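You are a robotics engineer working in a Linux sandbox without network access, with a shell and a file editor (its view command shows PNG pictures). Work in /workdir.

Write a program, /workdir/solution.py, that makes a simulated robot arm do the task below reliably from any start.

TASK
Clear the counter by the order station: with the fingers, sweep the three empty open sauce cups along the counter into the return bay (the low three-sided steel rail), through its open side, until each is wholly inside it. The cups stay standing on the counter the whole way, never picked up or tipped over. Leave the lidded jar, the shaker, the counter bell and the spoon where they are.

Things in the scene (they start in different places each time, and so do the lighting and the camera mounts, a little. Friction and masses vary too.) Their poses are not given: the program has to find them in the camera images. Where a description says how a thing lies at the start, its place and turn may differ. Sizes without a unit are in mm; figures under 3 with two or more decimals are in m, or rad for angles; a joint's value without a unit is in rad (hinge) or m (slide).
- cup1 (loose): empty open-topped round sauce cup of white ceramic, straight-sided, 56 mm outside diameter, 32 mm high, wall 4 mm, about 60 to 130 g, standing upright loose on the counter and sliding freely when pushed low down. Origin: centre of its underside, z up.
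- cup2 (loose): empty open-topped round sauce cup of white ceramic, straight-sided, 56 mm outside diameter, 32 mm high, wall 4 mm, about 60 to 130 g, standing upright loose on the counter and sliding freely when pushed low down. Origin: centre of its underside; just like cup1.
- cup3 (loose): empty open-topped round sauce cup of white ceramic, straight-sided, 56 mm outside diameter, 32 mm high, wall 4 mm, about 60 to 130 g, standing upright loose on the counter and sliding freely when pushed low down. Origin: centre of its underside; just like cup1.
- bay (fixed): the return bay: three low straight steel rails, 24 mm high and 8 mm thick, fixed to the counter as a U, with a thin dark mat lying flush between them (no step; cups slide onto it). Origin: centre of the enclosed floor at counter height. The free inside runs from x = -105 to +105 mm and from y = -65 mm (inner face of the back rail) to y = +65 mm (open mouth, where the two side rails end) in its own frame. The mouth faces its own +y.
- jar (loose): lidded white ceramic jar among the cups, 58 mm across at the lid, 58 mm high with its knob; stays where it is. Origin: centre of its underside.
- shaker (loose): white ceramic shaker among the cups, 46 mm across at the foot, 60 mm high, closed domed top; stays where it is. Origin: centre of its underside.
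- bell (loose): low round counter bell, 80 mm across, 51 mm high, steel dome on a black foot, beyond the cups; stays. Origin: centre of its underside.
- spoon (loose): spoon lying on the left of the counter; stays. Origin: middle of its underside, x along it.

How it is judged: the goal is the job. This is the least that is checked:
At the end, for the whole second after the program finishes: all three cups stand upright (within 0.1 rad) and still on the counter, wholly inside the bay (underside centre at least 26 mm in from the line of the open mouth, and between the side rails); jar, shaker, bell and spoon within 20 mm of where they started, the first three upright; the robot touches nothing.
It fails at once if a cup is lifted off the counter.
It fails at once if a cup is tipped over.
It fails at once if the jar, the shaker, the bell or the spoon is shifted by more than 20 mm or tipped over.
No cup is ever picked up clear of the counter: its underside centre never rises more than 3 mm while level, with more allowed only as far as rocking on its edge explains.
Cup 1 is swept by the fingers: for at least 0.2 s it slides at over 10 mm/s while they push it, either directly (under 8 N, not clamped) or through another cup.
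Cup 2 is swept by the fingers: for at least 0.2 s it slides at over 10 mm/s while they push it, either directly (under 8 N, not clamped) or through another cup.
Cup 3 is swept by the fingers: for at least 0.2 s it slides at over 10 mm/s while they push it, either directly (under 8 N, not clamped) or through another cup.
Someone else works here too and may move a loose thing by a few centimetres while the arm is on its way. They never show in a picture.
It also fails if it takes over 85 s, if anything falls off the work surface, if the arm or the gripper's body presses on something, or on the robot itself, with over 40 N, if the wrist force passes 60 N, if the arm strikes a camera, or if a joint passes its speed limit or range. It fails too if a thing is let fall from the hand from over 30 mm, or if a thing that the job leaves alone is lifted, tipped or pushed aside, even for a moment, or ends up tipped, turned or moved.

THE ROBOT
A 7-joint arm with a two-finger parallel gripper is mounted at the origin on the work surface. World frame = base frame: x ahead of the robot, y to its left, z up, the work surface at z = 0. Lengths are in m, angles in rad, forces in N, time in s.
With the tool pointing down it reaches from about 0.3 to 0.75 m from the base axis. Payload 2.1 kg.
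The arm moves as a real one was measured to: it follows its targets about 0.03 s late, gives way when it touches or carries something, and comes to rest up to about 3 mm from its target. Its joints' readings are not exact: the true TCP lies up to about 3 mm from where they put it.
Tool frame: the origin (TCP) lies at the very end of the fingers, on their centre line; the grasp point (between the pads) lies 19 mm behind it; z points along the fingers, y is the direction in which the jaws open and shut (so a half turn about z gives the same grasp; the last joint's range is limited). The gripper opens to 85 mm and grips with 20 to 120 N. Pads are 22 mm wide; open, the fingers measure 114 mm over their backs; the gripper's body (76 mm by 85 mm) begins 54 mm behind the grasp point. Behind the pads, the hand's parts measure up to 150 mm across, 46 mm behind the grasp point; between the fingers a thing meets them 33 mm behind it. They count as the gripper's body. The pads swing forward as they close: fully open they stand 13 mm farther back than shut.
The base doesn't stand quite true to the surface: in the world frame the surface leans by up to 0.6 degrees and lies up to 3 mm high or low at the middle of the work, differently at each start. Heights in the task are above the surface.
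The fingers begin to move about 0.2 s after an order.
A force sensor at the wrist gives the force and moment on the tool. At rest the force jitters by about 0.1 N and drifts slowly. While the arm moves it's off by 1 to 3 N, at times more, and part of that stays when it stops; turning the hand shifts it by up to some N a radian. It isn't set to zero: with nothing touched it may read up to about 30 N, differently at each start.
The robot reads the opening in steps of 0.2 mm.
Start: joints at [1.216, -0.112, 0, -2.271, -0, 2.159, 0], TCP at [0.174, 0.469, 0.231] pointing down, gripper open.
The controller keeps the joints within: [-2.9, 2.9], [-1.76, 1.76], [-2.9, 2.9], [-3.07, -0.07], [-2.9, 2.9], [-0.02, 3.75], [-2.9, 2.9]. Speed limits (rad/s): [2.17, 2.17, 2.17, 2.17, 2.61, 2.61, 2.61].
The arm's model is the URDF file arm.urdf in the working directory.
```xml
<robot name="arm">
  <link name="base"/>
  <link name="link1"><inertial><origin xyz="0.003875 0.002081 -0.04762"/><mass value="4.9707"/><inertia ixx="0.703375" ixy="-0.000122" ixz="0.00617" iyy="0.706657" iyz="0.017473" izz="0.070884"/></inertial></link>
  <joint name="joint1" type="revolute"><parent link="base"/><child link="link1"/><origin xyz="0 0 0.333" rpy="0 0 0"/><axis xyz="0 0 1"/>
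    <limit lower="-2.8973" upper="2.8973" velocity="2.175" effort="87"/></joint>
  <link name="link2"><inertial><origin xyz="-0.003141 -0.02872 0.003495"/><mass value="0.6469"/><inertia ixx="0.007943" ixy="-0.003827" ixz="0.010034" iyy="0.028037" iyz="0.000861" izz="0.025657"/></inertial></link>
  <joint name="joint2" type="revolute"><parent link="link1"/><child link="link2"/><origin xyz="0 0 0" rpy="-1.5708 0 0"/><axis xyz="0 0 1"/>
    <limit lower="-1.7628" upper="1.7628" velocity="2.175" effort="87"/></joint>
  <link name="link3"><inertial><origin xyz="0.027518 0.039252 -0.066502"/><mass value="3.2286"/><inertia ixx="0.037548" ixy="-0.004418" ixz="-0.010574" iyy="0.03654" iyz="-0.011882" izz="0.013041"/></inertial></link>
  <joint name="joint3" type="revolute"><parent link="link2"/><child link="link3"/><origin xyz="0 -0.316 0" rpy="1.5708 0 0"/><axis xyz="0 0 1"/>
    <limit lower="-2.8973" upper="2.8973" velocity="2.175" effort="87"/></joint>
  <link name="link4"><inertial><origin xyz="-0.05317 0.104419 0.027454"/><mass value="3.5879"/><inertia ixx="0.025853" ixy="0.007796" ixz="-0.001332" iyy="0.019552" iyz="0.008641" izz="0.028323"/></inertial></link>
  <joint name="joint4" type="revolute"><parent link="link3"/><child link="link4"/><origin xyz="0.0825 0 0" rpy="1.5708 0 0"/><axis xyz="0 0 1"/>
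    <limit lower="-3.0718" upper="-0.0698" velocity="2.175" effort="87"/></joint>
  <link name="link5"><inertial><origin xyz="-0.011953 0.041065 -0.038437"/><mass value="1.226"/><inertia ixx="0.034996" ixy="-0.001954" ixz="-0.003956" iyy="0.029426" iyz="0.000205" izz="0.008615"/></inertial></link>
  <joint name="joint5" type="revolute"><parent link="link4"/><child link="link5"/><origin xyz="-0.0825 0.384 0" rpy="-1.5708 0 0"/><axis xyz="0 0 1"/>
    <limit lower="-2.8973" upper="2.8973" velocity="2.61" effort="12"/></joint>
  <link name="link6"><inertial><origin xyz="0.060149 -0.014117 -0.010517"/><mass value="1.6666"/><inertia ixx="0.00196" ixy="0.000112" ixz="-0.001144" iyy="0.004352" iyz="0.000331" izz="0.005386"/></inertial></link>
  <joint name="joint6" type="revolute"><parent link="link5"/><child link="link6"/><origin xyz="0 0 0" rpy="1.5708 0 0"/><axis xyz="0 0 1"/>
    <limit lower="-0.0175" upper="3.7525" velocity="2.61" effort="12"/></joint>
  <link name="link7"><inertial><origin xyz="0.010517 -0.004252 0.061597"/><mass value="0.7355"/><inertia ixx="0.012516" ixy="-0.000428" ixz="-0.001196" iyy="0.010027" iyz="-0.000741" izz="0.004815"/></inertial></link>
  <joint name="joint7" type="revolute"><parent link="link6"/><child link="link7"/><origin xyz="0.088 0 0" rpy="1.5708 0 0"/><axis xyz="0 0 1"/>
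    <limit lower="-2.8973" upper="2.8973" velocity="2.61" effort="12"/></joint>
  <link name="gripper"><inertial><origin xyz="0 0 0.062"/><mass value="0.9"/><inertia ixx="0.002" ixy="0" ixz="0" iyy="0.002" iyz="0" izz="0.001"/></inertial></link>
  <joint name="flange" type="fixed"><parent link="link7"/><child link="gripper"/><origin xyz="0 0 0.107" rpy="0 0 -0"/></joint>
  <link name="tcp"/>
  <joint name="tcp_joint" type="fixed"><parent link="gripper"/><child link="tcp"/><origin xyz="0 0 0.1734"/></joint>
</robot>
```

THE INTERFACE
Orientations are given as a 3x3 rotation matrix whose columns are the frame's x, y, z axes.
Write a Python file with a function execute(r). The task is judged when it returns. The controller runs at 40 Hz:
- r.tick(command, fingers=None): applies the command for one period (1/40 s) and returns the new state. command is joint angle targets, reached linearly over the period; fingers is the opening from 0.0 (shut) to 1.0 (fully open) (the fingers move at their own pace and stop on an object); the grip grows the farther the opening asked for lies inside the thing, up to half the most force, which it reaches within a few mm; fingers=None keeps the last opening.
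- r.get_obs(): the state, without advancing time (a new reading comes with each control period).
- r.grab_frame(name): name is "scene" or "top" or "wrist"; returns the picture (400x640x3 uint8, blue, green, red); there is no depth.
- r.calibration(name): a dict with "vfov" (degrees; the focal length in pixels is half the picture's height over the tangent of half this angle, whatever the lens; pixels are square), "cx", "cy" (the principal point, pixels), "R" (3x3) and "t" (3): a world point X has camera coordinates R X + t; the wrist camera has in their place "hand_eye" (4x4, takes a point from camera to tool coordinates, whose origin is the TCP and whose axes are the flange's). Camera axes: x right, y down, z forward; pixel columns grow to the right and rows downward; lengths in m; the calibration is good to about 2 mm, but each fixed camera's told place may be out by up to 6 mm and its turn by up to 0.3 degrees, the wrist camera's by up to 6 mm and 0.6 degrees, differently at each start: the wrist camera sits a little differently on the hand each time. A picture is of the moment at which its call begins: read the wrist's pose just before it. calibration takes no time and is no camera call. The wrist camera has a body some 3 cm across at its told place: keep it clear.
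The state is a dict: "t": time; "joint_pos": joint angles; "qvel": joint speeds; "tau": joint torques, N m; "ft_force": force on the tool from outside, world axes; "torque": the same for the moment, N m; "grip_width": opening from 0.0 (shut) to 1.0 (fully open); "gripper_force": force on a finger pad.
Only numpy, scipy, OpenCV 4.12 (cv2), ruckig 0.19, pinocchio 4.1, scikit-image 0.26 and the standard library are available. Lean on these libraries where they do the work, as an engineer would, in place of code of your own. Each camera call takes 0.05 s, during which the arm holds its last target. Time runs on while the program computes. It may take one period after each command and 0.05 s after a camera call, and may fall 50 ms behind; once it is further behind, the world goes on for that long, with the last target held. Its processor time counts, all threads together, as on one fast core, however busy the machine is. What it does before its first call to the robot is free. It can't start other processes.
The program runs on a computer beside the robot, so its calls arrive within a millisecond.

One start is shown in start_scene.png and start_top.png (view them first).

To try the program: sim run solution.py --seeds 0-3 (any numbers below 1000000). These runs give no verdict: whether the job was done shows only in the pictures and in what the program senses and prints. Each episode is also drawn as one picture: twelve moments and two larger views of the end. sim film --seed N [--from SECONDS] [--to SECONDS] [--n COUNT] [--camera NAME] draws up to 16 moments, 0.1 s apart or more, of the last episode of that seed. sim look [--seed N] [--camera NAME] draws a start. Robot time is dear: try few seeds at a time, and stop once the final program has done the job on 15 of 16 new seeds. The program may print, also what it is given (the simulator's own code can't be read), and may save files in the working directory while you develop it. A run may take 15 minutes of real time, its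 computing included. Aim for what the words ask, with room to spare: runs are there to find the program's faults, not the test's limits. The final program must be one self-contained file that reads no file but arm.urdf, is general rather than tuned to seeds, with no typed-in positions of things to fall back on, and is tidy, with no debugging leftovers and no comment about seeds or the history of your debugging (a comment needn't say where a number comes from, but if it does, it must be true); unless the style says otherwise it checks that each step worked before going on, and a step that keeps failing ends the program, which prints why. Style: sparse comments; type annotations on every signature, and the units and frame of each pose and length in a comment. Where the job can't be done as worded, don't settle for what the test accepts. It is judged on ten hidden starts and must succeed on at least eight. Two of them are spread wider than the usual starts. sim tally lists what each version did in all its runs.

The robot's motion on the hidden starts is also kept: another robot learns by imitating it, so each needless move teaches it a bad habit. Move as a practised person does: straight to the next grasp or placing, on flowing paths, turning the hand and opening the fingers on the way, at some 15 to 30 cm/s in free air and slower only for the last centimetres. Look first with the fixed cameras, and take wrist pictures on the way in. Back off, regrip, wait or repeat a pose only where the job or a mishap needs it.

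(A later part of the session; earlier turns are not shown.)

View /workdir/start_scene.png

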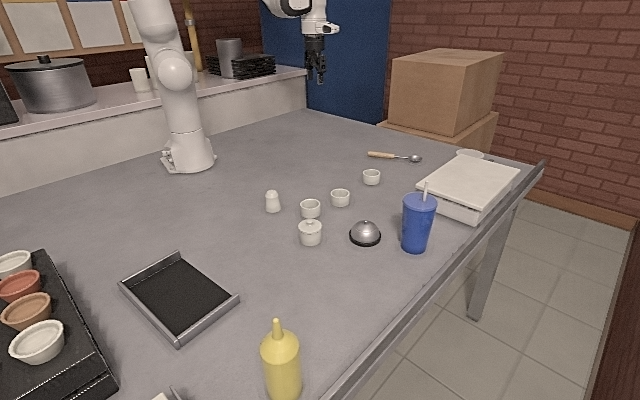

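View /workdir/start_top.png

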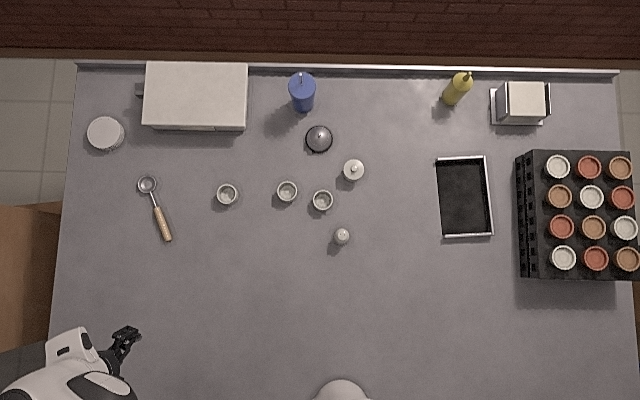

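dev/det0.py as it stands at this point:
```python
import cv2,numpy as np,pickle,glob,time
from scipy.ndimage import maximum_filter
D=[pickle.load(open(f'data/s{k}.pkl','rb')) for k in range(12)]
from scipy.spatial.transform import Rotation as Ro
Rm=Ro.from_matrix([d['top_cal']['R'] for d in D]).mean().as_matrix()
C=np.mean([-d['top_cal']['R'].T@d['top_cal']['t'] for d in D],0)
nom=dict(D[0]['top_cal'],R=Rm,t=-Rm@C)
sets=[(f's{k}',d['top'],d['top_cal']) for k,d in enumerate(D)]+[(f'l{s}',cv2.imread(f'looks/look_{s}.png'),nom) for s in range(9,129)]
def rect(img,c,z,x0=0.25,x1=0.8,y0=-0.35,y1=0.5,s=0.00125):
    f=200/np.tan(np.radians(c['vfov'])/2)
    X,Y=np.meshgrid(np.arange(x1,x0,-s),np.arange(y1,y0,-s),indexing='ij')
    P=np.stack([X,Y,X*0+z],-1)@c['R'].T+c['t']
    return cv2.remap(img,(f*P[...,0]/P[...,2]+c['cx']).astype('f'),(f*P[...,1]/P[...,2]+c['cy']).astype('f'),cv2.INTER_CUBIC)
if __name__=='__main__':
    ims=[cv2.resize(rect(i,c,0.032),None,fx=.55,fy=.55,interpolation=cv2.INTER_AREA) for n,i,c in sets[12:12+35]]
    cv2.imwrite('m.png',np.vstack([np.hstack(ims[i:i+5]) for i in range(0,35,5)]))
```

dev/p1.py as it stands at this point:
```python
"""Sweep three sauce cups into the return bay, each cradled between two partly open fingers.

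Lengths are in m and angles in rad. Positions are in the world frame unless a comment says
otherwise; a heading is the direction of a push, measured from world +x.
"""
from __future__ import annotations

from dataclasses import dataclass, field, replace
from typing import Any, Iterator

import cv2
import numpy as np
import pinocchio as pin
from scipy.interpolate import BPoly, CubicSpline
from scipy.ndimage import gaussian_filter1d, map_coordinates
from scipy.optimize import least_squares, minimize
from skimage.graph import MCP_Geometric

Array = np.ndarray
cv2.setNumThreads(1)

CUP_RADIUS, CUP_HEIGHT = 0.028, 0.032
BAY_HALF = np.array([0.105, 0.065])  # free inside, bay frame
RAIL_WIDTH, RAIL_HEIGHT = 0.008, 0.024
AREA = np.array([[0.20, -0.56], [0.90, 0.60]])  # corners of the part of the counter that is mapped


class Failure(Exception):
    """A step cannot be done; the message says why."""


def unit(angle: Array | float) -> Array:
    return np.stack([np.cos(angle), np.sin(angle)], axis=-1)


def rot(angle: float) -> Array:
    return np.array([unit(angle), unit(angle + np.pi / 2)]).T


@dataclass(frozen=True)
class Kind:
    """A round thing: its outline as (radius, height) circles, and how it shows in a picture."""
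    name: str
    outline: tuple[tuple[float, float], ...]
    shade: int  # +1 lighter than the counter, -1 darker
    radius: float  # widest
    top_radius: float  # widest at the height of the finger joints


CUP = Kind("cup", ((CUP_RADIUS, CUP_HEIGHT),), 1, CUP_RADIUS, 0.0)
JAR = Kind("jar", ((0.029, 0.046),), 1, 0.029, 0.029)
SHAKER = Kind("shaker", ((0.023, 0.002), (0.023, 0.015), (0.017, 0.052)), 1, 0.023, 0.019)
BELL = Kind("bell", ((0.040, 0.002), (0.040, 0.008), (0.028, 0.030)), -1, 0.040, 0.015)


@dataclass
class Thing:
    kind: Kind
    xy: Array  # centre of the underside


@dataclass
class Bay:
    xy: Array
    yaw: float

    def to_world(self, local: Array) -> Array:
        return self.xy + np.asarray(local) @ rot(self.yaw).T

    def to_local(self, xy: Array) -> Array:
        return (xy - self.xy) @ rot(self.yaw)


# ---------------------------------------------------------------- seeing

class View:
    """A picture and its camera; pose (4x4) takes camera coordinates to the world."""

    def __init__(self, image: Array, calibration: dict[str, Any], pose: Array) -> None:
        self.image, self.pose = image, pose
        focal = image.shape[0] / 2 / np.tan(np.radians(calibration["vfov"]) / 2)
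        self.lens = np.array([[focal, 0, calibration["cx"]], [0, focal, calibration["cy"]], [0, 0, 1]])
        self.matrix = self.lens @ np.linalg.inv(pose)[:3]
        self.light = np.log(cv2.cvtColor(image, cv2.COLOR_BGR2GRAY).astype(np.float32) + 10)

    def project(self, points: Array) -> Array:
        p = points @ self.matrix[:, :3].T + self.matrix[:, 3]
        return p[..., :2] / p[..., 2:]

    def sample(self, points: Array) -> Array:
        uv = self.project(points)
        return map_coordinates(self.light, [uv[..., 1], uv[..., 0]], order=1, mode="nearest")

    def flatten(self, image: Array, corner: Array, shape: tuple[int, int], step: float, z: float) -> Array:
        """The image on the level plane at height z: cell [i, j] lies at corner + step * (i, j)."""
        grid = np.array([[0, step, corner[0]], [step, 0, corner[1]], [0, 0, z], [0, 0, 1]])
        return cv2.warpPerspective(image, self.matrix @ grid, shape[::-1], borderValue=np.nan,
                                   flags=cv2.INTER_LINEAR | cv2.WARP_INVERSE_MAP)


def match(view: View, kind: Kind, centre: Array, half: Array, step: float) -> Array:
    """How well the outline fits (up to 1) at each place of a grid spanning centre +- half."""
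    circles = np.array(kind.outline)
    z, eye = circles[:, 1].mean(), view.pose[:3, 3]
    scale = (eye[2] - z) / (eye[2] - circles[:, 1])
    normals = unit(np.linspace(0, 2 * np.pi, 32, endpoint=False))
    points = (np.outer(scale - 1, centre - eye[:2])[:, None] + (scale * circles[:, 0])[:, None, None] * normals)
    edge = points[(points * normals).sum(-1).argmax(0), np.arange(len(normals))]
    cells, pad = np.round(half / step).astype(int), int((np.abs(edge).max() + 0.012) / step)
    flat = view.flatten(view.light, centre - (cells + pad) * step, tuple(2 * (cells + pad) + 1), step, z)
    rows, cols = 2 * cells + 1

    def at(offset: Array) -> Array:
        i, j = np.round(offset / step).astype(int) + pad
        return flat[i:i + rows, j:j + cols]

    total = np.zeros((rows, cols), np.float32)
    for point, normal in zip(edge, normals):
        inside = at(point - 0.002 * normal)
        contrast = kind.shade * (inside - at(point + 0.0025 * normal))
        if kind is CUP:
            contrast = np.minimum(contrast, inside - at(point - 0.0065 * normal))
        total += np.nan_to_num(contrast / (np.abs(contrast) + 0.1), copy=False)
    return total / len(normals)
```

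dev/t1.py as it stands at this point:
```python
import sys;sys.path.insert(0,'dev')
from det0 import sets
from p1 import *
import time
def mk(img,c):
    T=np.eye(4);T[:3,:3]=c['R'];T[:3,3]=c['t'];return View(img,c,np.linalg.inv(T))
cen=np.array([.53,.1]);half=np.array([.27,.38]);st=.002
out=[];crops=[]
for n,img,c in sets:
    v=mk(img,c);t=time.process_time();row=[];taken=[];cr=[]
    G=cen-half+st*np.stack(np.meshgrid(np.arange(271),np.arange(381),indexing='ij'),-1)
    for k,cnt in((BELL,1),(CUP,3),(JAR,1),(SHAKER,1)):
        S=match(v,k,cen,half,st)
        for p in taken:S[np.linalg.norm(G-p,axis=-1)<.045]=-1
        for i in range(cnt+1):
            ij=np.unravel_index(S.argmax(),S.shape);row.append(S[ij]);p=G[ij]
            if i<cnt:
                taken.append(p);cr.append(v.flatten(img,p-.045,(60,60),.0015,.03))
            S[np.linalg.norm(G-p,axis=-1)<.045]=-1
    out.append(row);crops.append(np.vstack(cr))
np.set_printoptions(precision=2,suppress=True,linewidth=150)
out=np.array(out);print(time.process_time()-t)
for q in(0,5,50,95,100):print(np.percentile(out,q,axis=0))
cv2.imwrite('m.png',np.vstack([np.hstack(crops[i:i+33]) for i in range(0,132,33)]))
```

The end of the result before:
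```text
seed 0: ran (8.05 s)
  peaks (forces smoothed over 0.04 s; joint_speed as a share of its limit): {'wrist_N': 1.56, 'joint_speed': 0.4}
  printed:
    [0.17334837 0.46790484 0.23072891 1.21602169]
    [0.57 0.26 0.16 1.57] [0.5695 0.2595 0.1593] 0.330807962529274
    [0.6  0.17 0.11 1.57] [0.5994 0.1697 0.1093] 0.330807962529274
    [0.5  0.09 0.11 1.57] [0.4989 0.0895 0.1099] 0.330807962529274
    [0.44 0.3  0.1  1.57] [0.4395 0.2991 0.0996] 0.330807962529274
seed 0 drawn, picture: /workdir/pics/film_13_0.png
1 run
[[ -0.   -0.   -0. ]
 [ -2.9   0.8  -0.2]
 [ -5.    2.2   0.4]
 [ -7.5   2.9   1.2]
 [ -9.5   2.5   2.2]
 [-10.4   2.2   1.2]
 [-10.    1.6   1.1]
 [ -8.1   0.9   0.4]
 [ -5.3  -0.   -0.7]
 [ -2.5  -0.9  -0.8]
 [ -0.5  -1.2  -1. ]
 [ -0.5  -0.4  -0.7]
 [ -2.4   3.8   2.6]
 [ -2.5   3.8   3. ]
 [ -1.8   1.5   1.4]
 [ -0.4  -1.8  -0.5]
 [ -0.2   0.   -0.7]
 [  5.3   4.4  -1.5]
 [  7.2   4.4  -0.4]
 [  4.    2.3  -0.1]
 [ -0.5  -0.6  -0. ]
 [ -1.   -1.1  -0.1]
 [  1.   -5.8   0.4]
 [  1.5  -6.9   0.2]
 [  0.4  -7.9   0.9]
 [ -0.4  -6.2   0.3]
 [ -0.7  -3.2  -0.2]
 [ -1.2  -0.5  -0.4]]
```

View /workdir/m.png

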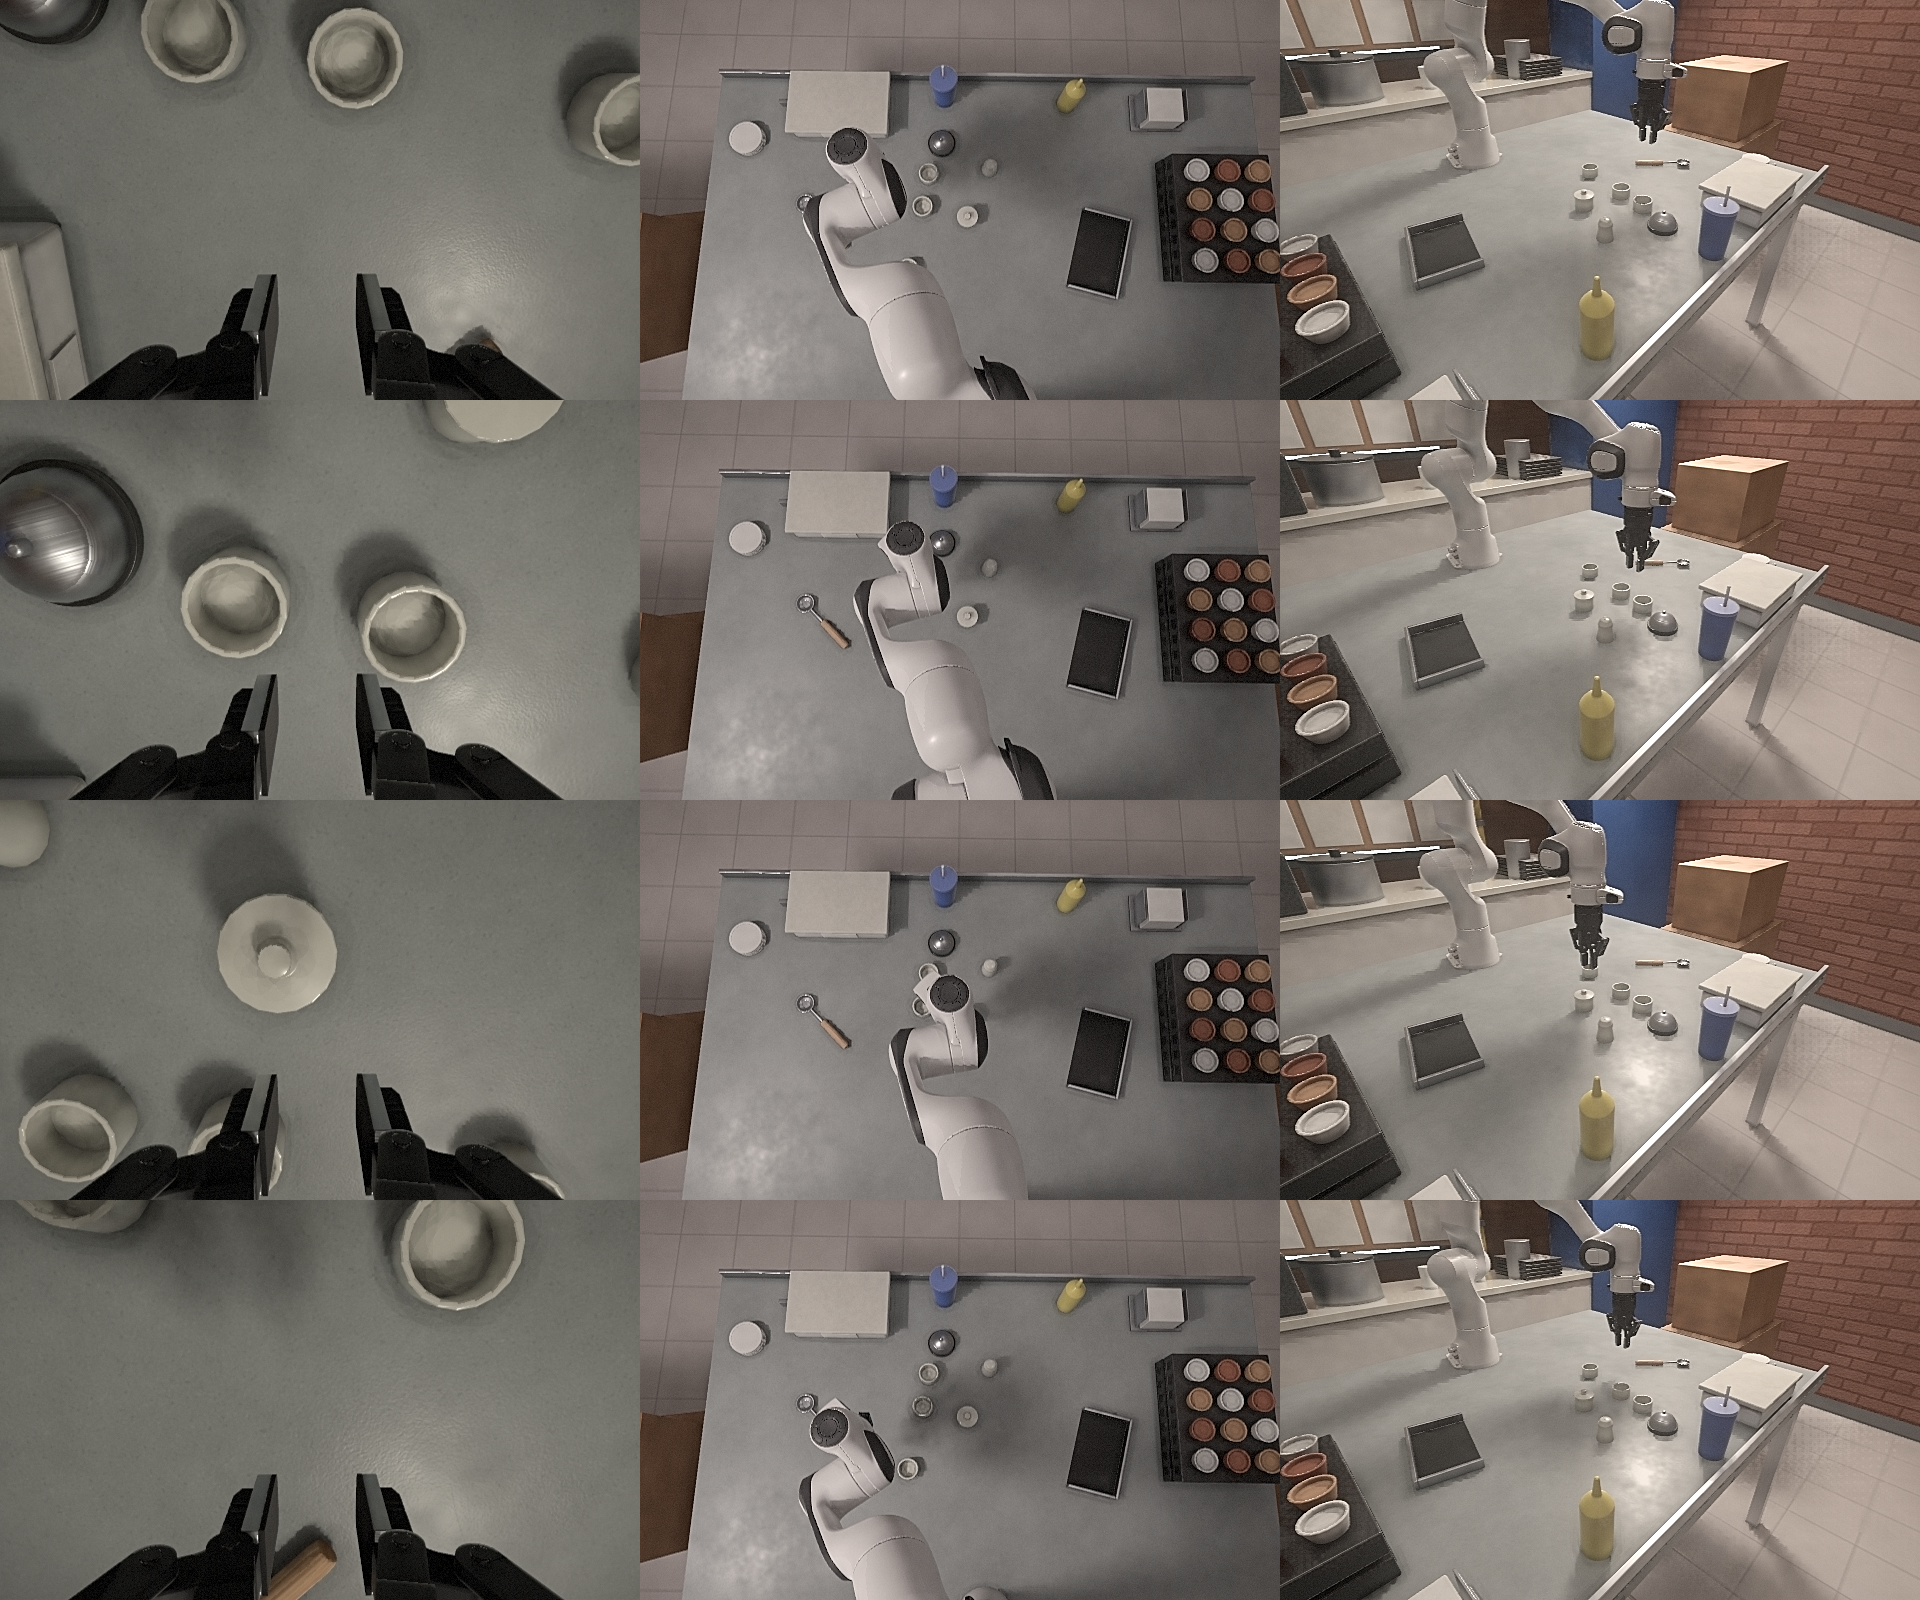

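```bash
cd /workdir; python3 - <<'E'
import re
s=open('dev/p1.py').read()
s=s.replace('''    shade: int  # +1 lighter than the counter, -1 darker
''','''    probes: tuple[tuple[float, float], ...]  # (lighter, darker) places, measured outward from the outline
''')
a=s.index('CUP = Kind');b=s.index('@dataclass\nclass Thing')
s=s[:a]+'''CUP = Kind("cup", ((CUP_RADIUS, CUP_HEIGHT),), ((-0.002, 0.002), (-0.002, -0.006)), CUP_RADIUS, 0.0)
JAR = Kind("jar", ((0.029, 0.046),), ((-0.002, 0.0025), (-0.008, 0.0025), (-0.012, 0.006)), 0.029, 0.029)
SHAKER = Kind("shaker", ((0.016, 0.050),), ((-0.003, 0.011), (-0.010, 0.016)), 0.023, 0.019)
BELL = Kind("bell", ((0.040, 0.006),), ((0.003, -0.002), (0.008, -0.002)), 0.040, 0.015)


'''+s[b:]
a=s.index('    total = np.zeros')
s=s[:a]+'''    total = np.zeros((rows, cols), np.float32)
    for k in range(len(normals) // 2):
        contrast = np.minimum.reduce([at(edge[n] + light * normals[n]) - at(edge[n] + dark * normals[n])
                                      for n in (k, k + len(normals) // 2) for light, dark in kind.probes])
        total += np.nan_to_num(contrast / (np.abs(contrast) + 0.1), copy=False)
    return total / (len(normals) // 2)
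'''
s=s.replace("+ 0.012) / step)","+ 0.02) / step)")
open('dev/p1.py','w').write(s)
E
sed -i 's/((BELL,1),(CUP,3),(JAR,1),(SHAKER,1))/((BELL,1),(JAR,1),(CUP,3),(SHAKER,1))/' dev/t1.py
cat >> dev/t1.py <<'E'
from det0 import D
ims=[]
for d in D[:6]:
    v=mk(d['top'],d['top_cal']);w=mk(d['scene'],d['scene_cal']);col=[];taken=[]
    for k,cnt in((BELL,1),(JAR,1),(CUP,3),(SHAKER,1)):
        S=match(v,k,cen,half,st)
        for p in taken:S[np.linalg.norm(G-p,axis=-1)<.045]=-1
        for i in range(cnt):
            p=G[np.unravel_index(S.argmax(),S.shape)];taken.append(p);S[np.linalg.norm(G-p,axis=-1)<.045]=-1
        e=p-w.pose[:2,3];e/=np.linalg.norm(e);side=np.array([e[1],-e[0],0])
        Z,U=np.meshgrid(np.arange(.08,-.03,-.0004),np.arange(-.055,.055,.0004),indexing='ij')
        uv=w.project(np.r_[p,0]+U[...,None]*side+Z[...,None]*[0,0,1]).astype('f')
        im=cv2.remap(d['scene'],uv[...,0],uv[...,1],cv2.INTER_CUBIC)
        for y in range(0,275,25):
            for x in range(12,275,25):im[y:y+2,x:x+2]=(0,255,0) if y!=200 and x!=137 else (0,0,255)
        col.append(im)
    ims.append(np.vstack(col))
cv2.imwrite('m2.png',np.hstack(ims))
E
python3 dev/t1.py
```

View /workdir/m2.png

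```text
0.20065305800000033
[ 0.22  0.14 -0.02 -0.03  0.43  0.19 -0.02 -0.03  0.67  0.12]
[ 0.47  0.17  0.71  0.01  0.54  0.42  0.2  -0.03  0.7   0.16]
[ 0.8   0.23  0.77  0.07  0.66  0.61  0.54 -0.02  0.77  0.25]
[ 0.86  0.29  0.81  0.37  0.72  0.69  0.66 -0.01  0.81  0.41]
[ 0.88  0.32  0.82  0.55  0.75  0.72  0.68 -0.    0.84  0.5 ]
```

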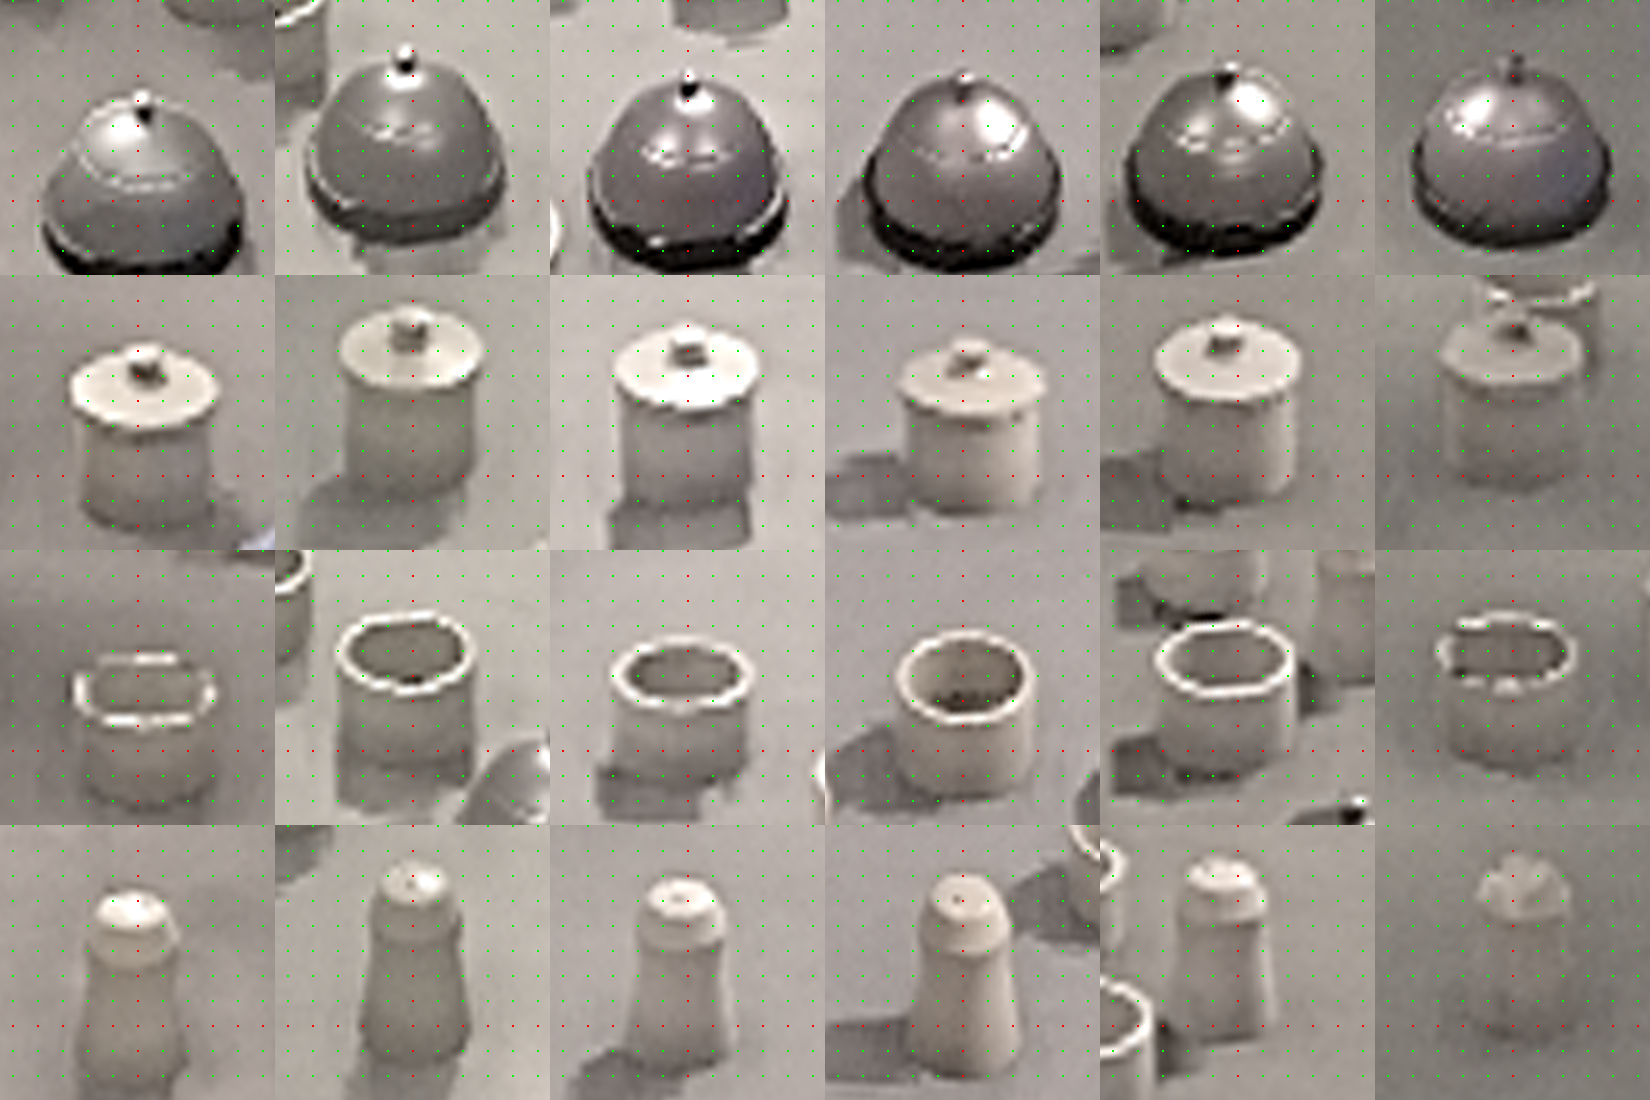

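```bash
cd /workdir; python3 - <<'E'
s=open('dev/p1.py').read()
a=s.index('CUP = Kind');b=s.index('@dataclass\nclass Thing')
s=s[:a]+'''CUP = Kind("cup", ((CUP_RADIUS, CUP_HEIGHT),), ((-0.002, 0.002), (-0.002, -0.006)), CUP_RADIUS, 0.0)
JAR = Kind("jar", ((0.029, 0.045),), ((-0.002, 0.0025), (-0.008, 0.0025), (-0.012, 0.006)), 0.029, 0.029)
SHAKER = Kind("shaker", ((0.023, 0.002), (0.018, 0.049)), ((-0.009, 0.004), (-0.016, 0.009)), 0.023, 0.019)
BELL = Kind("bell", ((0.040, 0.006),), ((0.003, -0.002), (0.008, -0.002)), 0.040, 0.015)


'''+s[b:]
a=s.index('    def sample(')
s=s[:a]+'''    def sample(self, points: Array) -> Array:
        """Log brightness at world points; NaN outside the picture."""
        uv = self.project(points).astype(np.float32).reshape(-1, points.shape[-2], 2)
        return cv2.remap(self.light, uv, None, cv2.INTER_LINEAR, borderValue=np.nan).reshape(points.shape[:-1])

    def flatten(self, image: Array, corner: Array, shape: tuple[int, int], step: float, z: float) -> Array:
        """The image on the level plane at height z: cell [i, j] lies at corner + step * (i, j)."""
        grid = np.array([[0, step, corner[0]], [step, 0, corner[1]], [0, 0, z], [0, 0, 1]])
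        return cv2.warpPerspective(image, self.matrix @ grid, shape[::-1], borderValue=np.nan,
                                   flags=cv2.INTER_LINEAR | cv2.WARP_INVERSE_MAP)


def saturate(contrast: Array, knee: float) -> Array:
    return np.nan_to_num(contrast / (np.abs(contrast) + knee), copy=False)


def lattice(corner: Array, shape: tuple[int, ...], step: float) -> Array:
    return corner + step * np.moveaxis(np.indices(shape), 0, -1)


def silhouette(view: View, kind: Kind, xy: Array, count: int) -> tuple[Array, Array, float]:
    """Outline points (relative to xy) and their normals, as they appear on the plane at the height returned."""
    radii, heights = np.array(kind.outline).T
    z, eye = heights.mean(), view.pose[:3, 3]
    scale = (eye[2] - z) / (eye[2] - heights)
    normals = unit(np.linspace(0, 2 * np.pi, count, endpoint=False))
    points = np.outer(scale - 1, xy - eye[:2])[:, None] + (scale * radii)[:, None, None] * normals
    return points[(points * normals).sum(-1).argmax(0), np.arange(count)], normals, z


def match(view: View, kind: Kind, box: Array, others: list[Thing]) -> tuple[Array, Array]:
    """Places inside box (two corners) and how well a thing of this kind fits at each, up to 1."""
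    step, pad, count = 0.002, 32, 32
    edge, normals, z = silhouette(view, kind, box.mean(0), count)
    rows, cols = ((box[1] - box[0]) / step).astype(int) + 1
    flat = view.flatten(view.light, box[0] - pad * step, (rows + 2 * pad, cols + 2 * pad), step, z)

    def probe(n: int, outward: float) -> Array:
        i, j = np.round((edge[n] + outward * normals[n]) / step).astype(int) + pad
        return flat[i:i + rows, j:j + cols]

    score = np.zeros((rows, cols), np.float32)
    for k in range(count // 2):
        contrasts = [probe(n, light) - probe(n, dark) for n in (k, k + count // 2) for light, dark in kind.probes]
        score += saturate(np.minimum.reduce(contrasts), 0.1) / (count // 2)
    for other in others:
        i, j = np.round((other.xy - box[0]) / step).astype(int)
        cv2.circle(score, (int(j), int(i)), int((other.kind.radius + kind.radius - 0.012) / step), -1.0, -1)
    return lattice(box[0], (rows, cols), step), score


def refine(view: View, kind: Kind, xy: Array, rises: Array) -> tuple[Array, float]:
    """Best-fitting place near xy, and which of the rises of the counter (seen along the same ray) fits best."""
    edge, normals, z = silhouette(view, kind, xy, 48)
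    eye = view.pose[:3, 3]
    pairs = kind.probes if kind is CUP else [np.sign(kind.probes[0]) * 0.0015]
    shift, ray = np.zeros(2), (xy - eye[:2]) / (z - eye[2])
    for step, reach in ((0.0012, 4), (0.0004, 2)):
        shifts = lattice(shift - reach * step, (2 * reach + 1,) * 2, step).reshape(-1, 2)
        centres = np.array([np.c_[xy + shifts + rise * ray, np.full(len(shifts), z + rise)] for rise in rises])

        def probe(outward: float) -> Array:
            return view.sample(centres[:, :, None] + np.c_[edge + outward * normals, np.zeros(len(edge))])

        score = sum(saturate(probe(light) - probe(dark), 0.5).mean(-1) for light, dark in pairs)
        level, best = np.unravel_index(score.argmax(), score.shape)
        shift = shifts[best]
    return centres[level, best, :2], float(rises[level])


def find_things(view: View) -> list[Thing]:
    things: list[Thing] = []
    for kind, count, least in ((BELL, 1, 0.3), (JAR, 1, 0.4), (CUP, 3, 0.05), (SHAKER, 1, 0.45)):
        places, score = match(view, kind, LOOSE_AREA, things)
        for _ in range(count):
            i, j = np.unravel_index(score.argmax(), score.shape)
            if DBG is not None: DBG.append(score[i,j])
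            if score[i, j] < least:
                raise Failure(f"a {kind.name} is missing from the top picture")
            things.append(Thing(kind, refine(view, kind, places[i, j], np.zeros(1))[0]))
            cv2.circle(score, (int(j), int(i)), 22, -1.0, -1)
    return things


def find_bay(view: View, cups: Array) -> Bay:
    """Find the dark mat, then fit the mouth and the rails' inner top edges. The mouth faces the cups."""
    step = 0.003
    flat = view.flatten(view.light, AREA[0], tuple(((AREA[1] - AREA[0]) / step).astype(int)), step, RAIL_HEIGHT / 2)
    flat = cv2.blur(flat, (3, 3))
    found = []
    for drop in (0.3, 0.45, 0.6, 0.8, 1.0):
        dark = cv2.morphologyEx((flat < np.nanmedian(flat) - drop).astype(np.uint8), cv2.MORPH_OPEN, np.ones((5, 5)))
        for contour in cv2.findContours(dark, cv2.RETR_EXTERNAL, cv2.CHAIN_APPROX_SIMPLE)[0]:
            corners = AREA[0] + step * cv2.boxPoints(cv2.minAreaRect(contour))[:, ::-1]
            short, long = sorted(corners[[0, 2]] - corners[1], key=np.linalg.norm)
            sides = np.linalg.norm([long, short], axis=1)
            misfit = np.abs(sides / (2 * BAY_HALF) - 1).sum() + 1 - cv2.contourArea(contour) * step ** 2 / (sides.prod() + 1e-9)
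            found.append((misfit, corners.mean(0), np.arctan2(long[1], long[0])))
    if not found or min(f[0] for f in found) > 0.35:
        raise Failure("the bay is missing from the top picture")
    _, xy, yaw = min(found, key=lambda f: f[0])
    if Bay(xy, yaw).to_local(cups.mean(0))[1] < 0:
        yaw += np.pi

    along, (w, d) = np.linspace(-0.85, 0.85, 24), BAY_HALF
    one = np.ones_like(along)
    edges = np.array([np.c_[w * along, d * one, 0 * one], np.c_[w * along, -d * one, RAIL_HEIGHT * one],
                      np.c_[w * one, d * along, RAIL_HEIGHT * one], np.c_[-w * one, d * along, RAIL_HEIGHT * one]])
    outward = np.array([[0, 1, 0], [0, -1, 0], [1, 0, 0], [-1, 0, 0]])[:, None]

    def misfit_of(pose: Array, gap: float) -> float:
        local = edges + gap * np.array([outward, -outward])
        light = view.sample(np.concatenate([Bay(pose[:2], pose[2]).to_world(local[..., :2]), local[..., 2:]], -1))
        return -float(saturate(light[0] - light[1], 1.0).mean(-1) @ [2, 0.5, 1, 1])

    pose = np.r_[xy, yaw]
    for gap in (0.004, 0.002):
        simplex = pose + np.vstack([np.zeros(3), np.diag([gap, gap, 0.02])])
        pose = minimize(misfit_of, pose, (gap,), "Nelder-Mead", options={"initial_simplex": simplex, "xatol": 3e-4, "fatol": 1e-2}).x
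    return Bay(pose[:2], float(pose[2]))


def find_clutter(view: View, things: list[Thing], bay: Bay) -> tuple[Array, Array]:
    """Masks on the map's grid of all else on the counter: slender things (the spoon) and bulky ones."""
    step = 2 * CELL
    shape = tuple(np.array(MAP_SHAPE) // 2)
    picture = np.log(view.image.astype(np.float32) + 10)
    flat = np.nan_to_num(view.flatten(picture, AREA[0] + CELL / 2, shape, step, 0.0), nan=0.0)
    light = flat.mean(-1)
    hue = cv2.blur(flat - light[..., None], (3, 3))
    coloured = np.linalg.norm(hue - np.median(hue[::4, ::4], axis=(0, 1)), axis=-1) > 0.14
    counter = cv2.resize(cv2.medianBlur((light[::4, ::4] * 40).astype(np.uint8), 35), shape[::-1]) / 40
    kernel = np.ones((3, 3))
    lightest, darkest = cv2.dilate(light, kernel), cv2.erode(light, kernel)
    stark = (lightest - darkest > 0.25) & ((light - counter > 0.2) | (light - counter < -0.75))
    mask = (coloured | stark).astype(np.uint8)
    eye = view.pose[:3, 3]
    for thing in things:
        seen = thing.xy + (thing.xy - eye[:2]) * 0.03 / eye[2]
        cv2.circle(mask, np.round((seen - AREA[0]) / step).astype(int)[::-1], int((thing.kind.radius + 0.018) / step), 0, -1)
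    outline = bay.to_world((BAY_HALF + 0.026) * np.array([[1, 1], [1, -1], [-1, -1], [-1, 1]]))
    cv2.fillConvexPoly(mask, np.round((outline - AREA[0]) / step).astype(np.int32)[:, ::-1], 0)
    slender, bulky = np.zeros((2, *MAP_SHAPE), np.uint8)
    for contour in cv2.findContours(cv2.dilate(mask, np.ones((5, 5))), cv2.RETR_EXTERNAL, cv2.CHAIN_APPROX_SIMPLE)[0]:
        blob = cv2.drawContours(np.zeros_like(mask), [contour], 0, 1, -1) & mask
        points = cv2.findNonZero(blob)
        if len(points) >= 12:
            width, length = np.sort(cv2.minAreaRect(points)[1]) * step
            cv2.fillConvexPoly(slender if width < 0.065 and 0.14 < length < 0.24 else bulky, 2 * cv2.convexHull(points), 1)
    return slender, bulky


def fit_wrist_mount(image: Array, calibration: dict[str, Any]) -> Array:
    """Hand-eye matrix, shifted so that the open pads' edges fall where the picture shows them."""
    y, z, x, t = 0.0427, -0.0132, 0.011, np.linspace(0, 1, 8)[:, None]  # pad's inner tip corner, tool frame
    edges, outward = [], []
    for side in (1, -1):
        for start, end, normal in (((-x, y + 0.002, z), (-x, y + 0.006, z), (-0.8, 0, 0.6)),
                                   ((-0.007, y, z), (0.007, y, z), (0, -1, 0)),
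                                   ((x, y, z - 0.004), (x, y, z - 0.016), (0, -1, 0))):
            edges.append((start + t * np.subtract(end, start)) * (1, side, 1))
            outward.append([np.multiply(normal, (1, side, 1))])
    edges, outward = np.array(edges), np.array(outward)
    mount = np.array(calibration["hand_eye"], float)
    view, shift = View(image, calibration, mount), np.zeros(3)
    for step, reach, gap in ((0.0015, 6, 0.001), (0.0004, 4, 0.0004)):
        shifts = lattice(shift - reach * step, (2 * reach + 1,) * 3, step).reshape(-1, 3)
        points = edges - shifts[:, None, None]
        contrast = view.sample((points + gap * outward).reshape(len(shifts), -1, 3)) - view.sample((points - gap * outward).reshape(len(shifts), -1, 3))
        score = saturate(contrast, 0.5).mean(-1)
        shift = shifts[score.argmax()]
    if DBG is not None: DBG.append((shift,score.max()))
    if score.max() > 0.2:
        mount[:3, 3] += shift
    return mount
'''
s=s.replace('''AREA = np.array([[0.20, -0.56], [0.90, 0.60]])  # corners of the part of the counter that is mapped
''','''AREA = np.array([[0.20, -0.56], [0.90, 0.60]])  # corners of the part of the counter that is mapped
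LOOSE_AREA = np.array([[0.25, -0.30], [0.85, 0.48]])  # corners of the part searched for round things
CELL = 0.00125
MAP_SHAPE = tuple(np.round((AREA[1] - AREA[0]) / CELL).astype(int))
DBG = None
''')
open('dev/p1.py','w').write(s)
E
cat > dev/t2.py <<'E'
import sys,pickle;sys.path.insert(0,'dev')
from det0 import sets,D
import p1
from p1 import *
import time
np.set_printoptions(precision=2,suppress=True,linewidth=150)
def mk(img,c):
    T=np.eye(4);T[:3,:3]=c['R'];T[:3,3]=c['t'];return View(img,c,np.linalg.inv(T))
ims=[];sc=[];lay=[];crops=[]
for n,img,c in sets:
    p1.DBG=[]
    t=[time.process_time()];v=mk(img,c)
    try:
        th=find_things(v);t.append(time.process_time());bay=find_bay(v,np.array([x.xy for x in th if x.kind is CUP]));t.append(time.process_time())
    except Failure as e: print(n,e,p1.DBG);continue
    sl,bu=find_clutter(v,th,bay);t.append(time.process_time());sc.append(p1.DBG)
    lay.append((n,[(x.kind.name,x.xy) for x in th],(bay.xy,bay.yaw),np.packbits(sl),np.packbits(bu)))
    im=v.flatten(img,AREA[0],MAP_SHAPE,CELL,0)
    for m,col in((sl,(0,255,0)),(bu,(0,0,255))):cv2.drawContours(im,cv2.findContours(m,0,1)[0],-1,col,3)
    px=lambda p:np.round((p-AREA[0])/CELL).astype(np.int32)[...,::-1]
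    for x in th:cv2.circle(im,px(x.xy),int(x.kind.radius/CELL),dict(cup=(255,255,0),jar=(255,0,255),shaker=(0,255,255),bell=(255,0,0))[x.kind.name],2)
    cv2.polylines(im,[px(bay.to_world(BAY_HALF*np.array([[1,1],[1,-1],[-1,-1],[-1,1]]))).copy()],False,(0,255,255),2)
    ims.append(cv2.resize(im[::-1,::-1],None,fx=.3,fy=.3,interpolation=cv2.INTER_AREA))
    x=th[-1];e,_,z=silhouette(v,x.kind,x.xy,16);cr=v.flatten(img,x.xy-.04,(100,100),.0008,z)
    for p in e:cv2.circle(cr,np.round((p+.04)/.0008).astype(int)[::-1],1,(0,0,255),-1)
    crops.append(cr)
print(np.diff(t));sc=np.array(sc)
for q in(0,2,5,50):print(np.percentile(sc,q,axis=0))
pickle.dump(lay,open('data/lay.pkl','wb'))
while len(ims)%7:ims.append(ims[0]*0)
rows=[np.hstack(ims[i:i+7]) for i in range(0,len(ims),7)]
cv2.imwrite('m.png',np.vstack(rows[:10]));cv2.imwrite('m2.png',np.vstack(rows[10:]))
cv2.imwrite('m3.png',np.vstack([np.hstack(crops[i:i+15]) for i in range(0,60,15)]))
for d in D:
    p1.DBG=[];t=time.process_time();fit_wrist_mount(d['wrist'],d['wrist_cal']);print(p1.DBG[0][0]*1000,p1.DBG[0][1],time.process_time()-t)
E
python3 dev/t2.py
```

View /workdir/m.png

View /workdir/m3.png

```text
l16 a cup is missing from the top picture [np.float32(0.8444399), np.float32(0.7375568), np.float32(0.53873575), np.float32(0.35280514), np.float32(0.03441223)]
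l35 a bell is missing from the top picture [np.float32(0.22236067)]
l102 the bay is missing from the top picture [np.float32(0.7183797), np.float32(0.79625463), np.float32(0.70420295), np.float32(0.59638137), np.float32(0.5066151), np.float32(0.73752874)]
[0.18 0.06 0.04]
[0.33 0.69 0.43 0.19 0.05 0.46]
[0.51 0.71 0.5  0.3  0.2  0.58]
[0.58 0.73 0.54 0.42 0.28 0.63]
[0.8  0.78 0.66 0.61 0.55 0.75]
[-2.9 -4.5  0.7] 0.49099302 0.040950688000002344
[-3.3  1.5  1.8] 0.47828498 0.037795735999999636
[ 1.8  1.5 -2.7] 0.48596242 0.0359915639999997
[-1.1 -0.4  3.8] 0.47625145 0.036127983000000086
[-4.8  0.4 -0.8] 0.46994486 0.03552486699999946
[ 0.4 -0.4 -4.6] 0.42614785 0.03247780600000283
[-0.3  1.5  4.4] 0.499244 0.033681838999996216
[-1.9 -2.3  2.2] 0.48488164 0.031389787999998475
[-1.8 -2.6  1.1] 0.53862876 0.03474542400000047
[-0.3  1.9  1.1] 0.44648722 0.03363090199999874
[-3.7 -4.1 -2.7] 0.51574177 0.035532030999995357
[-6.8  1.5 -1.2] 0.45493826 0.03588300100000197
```

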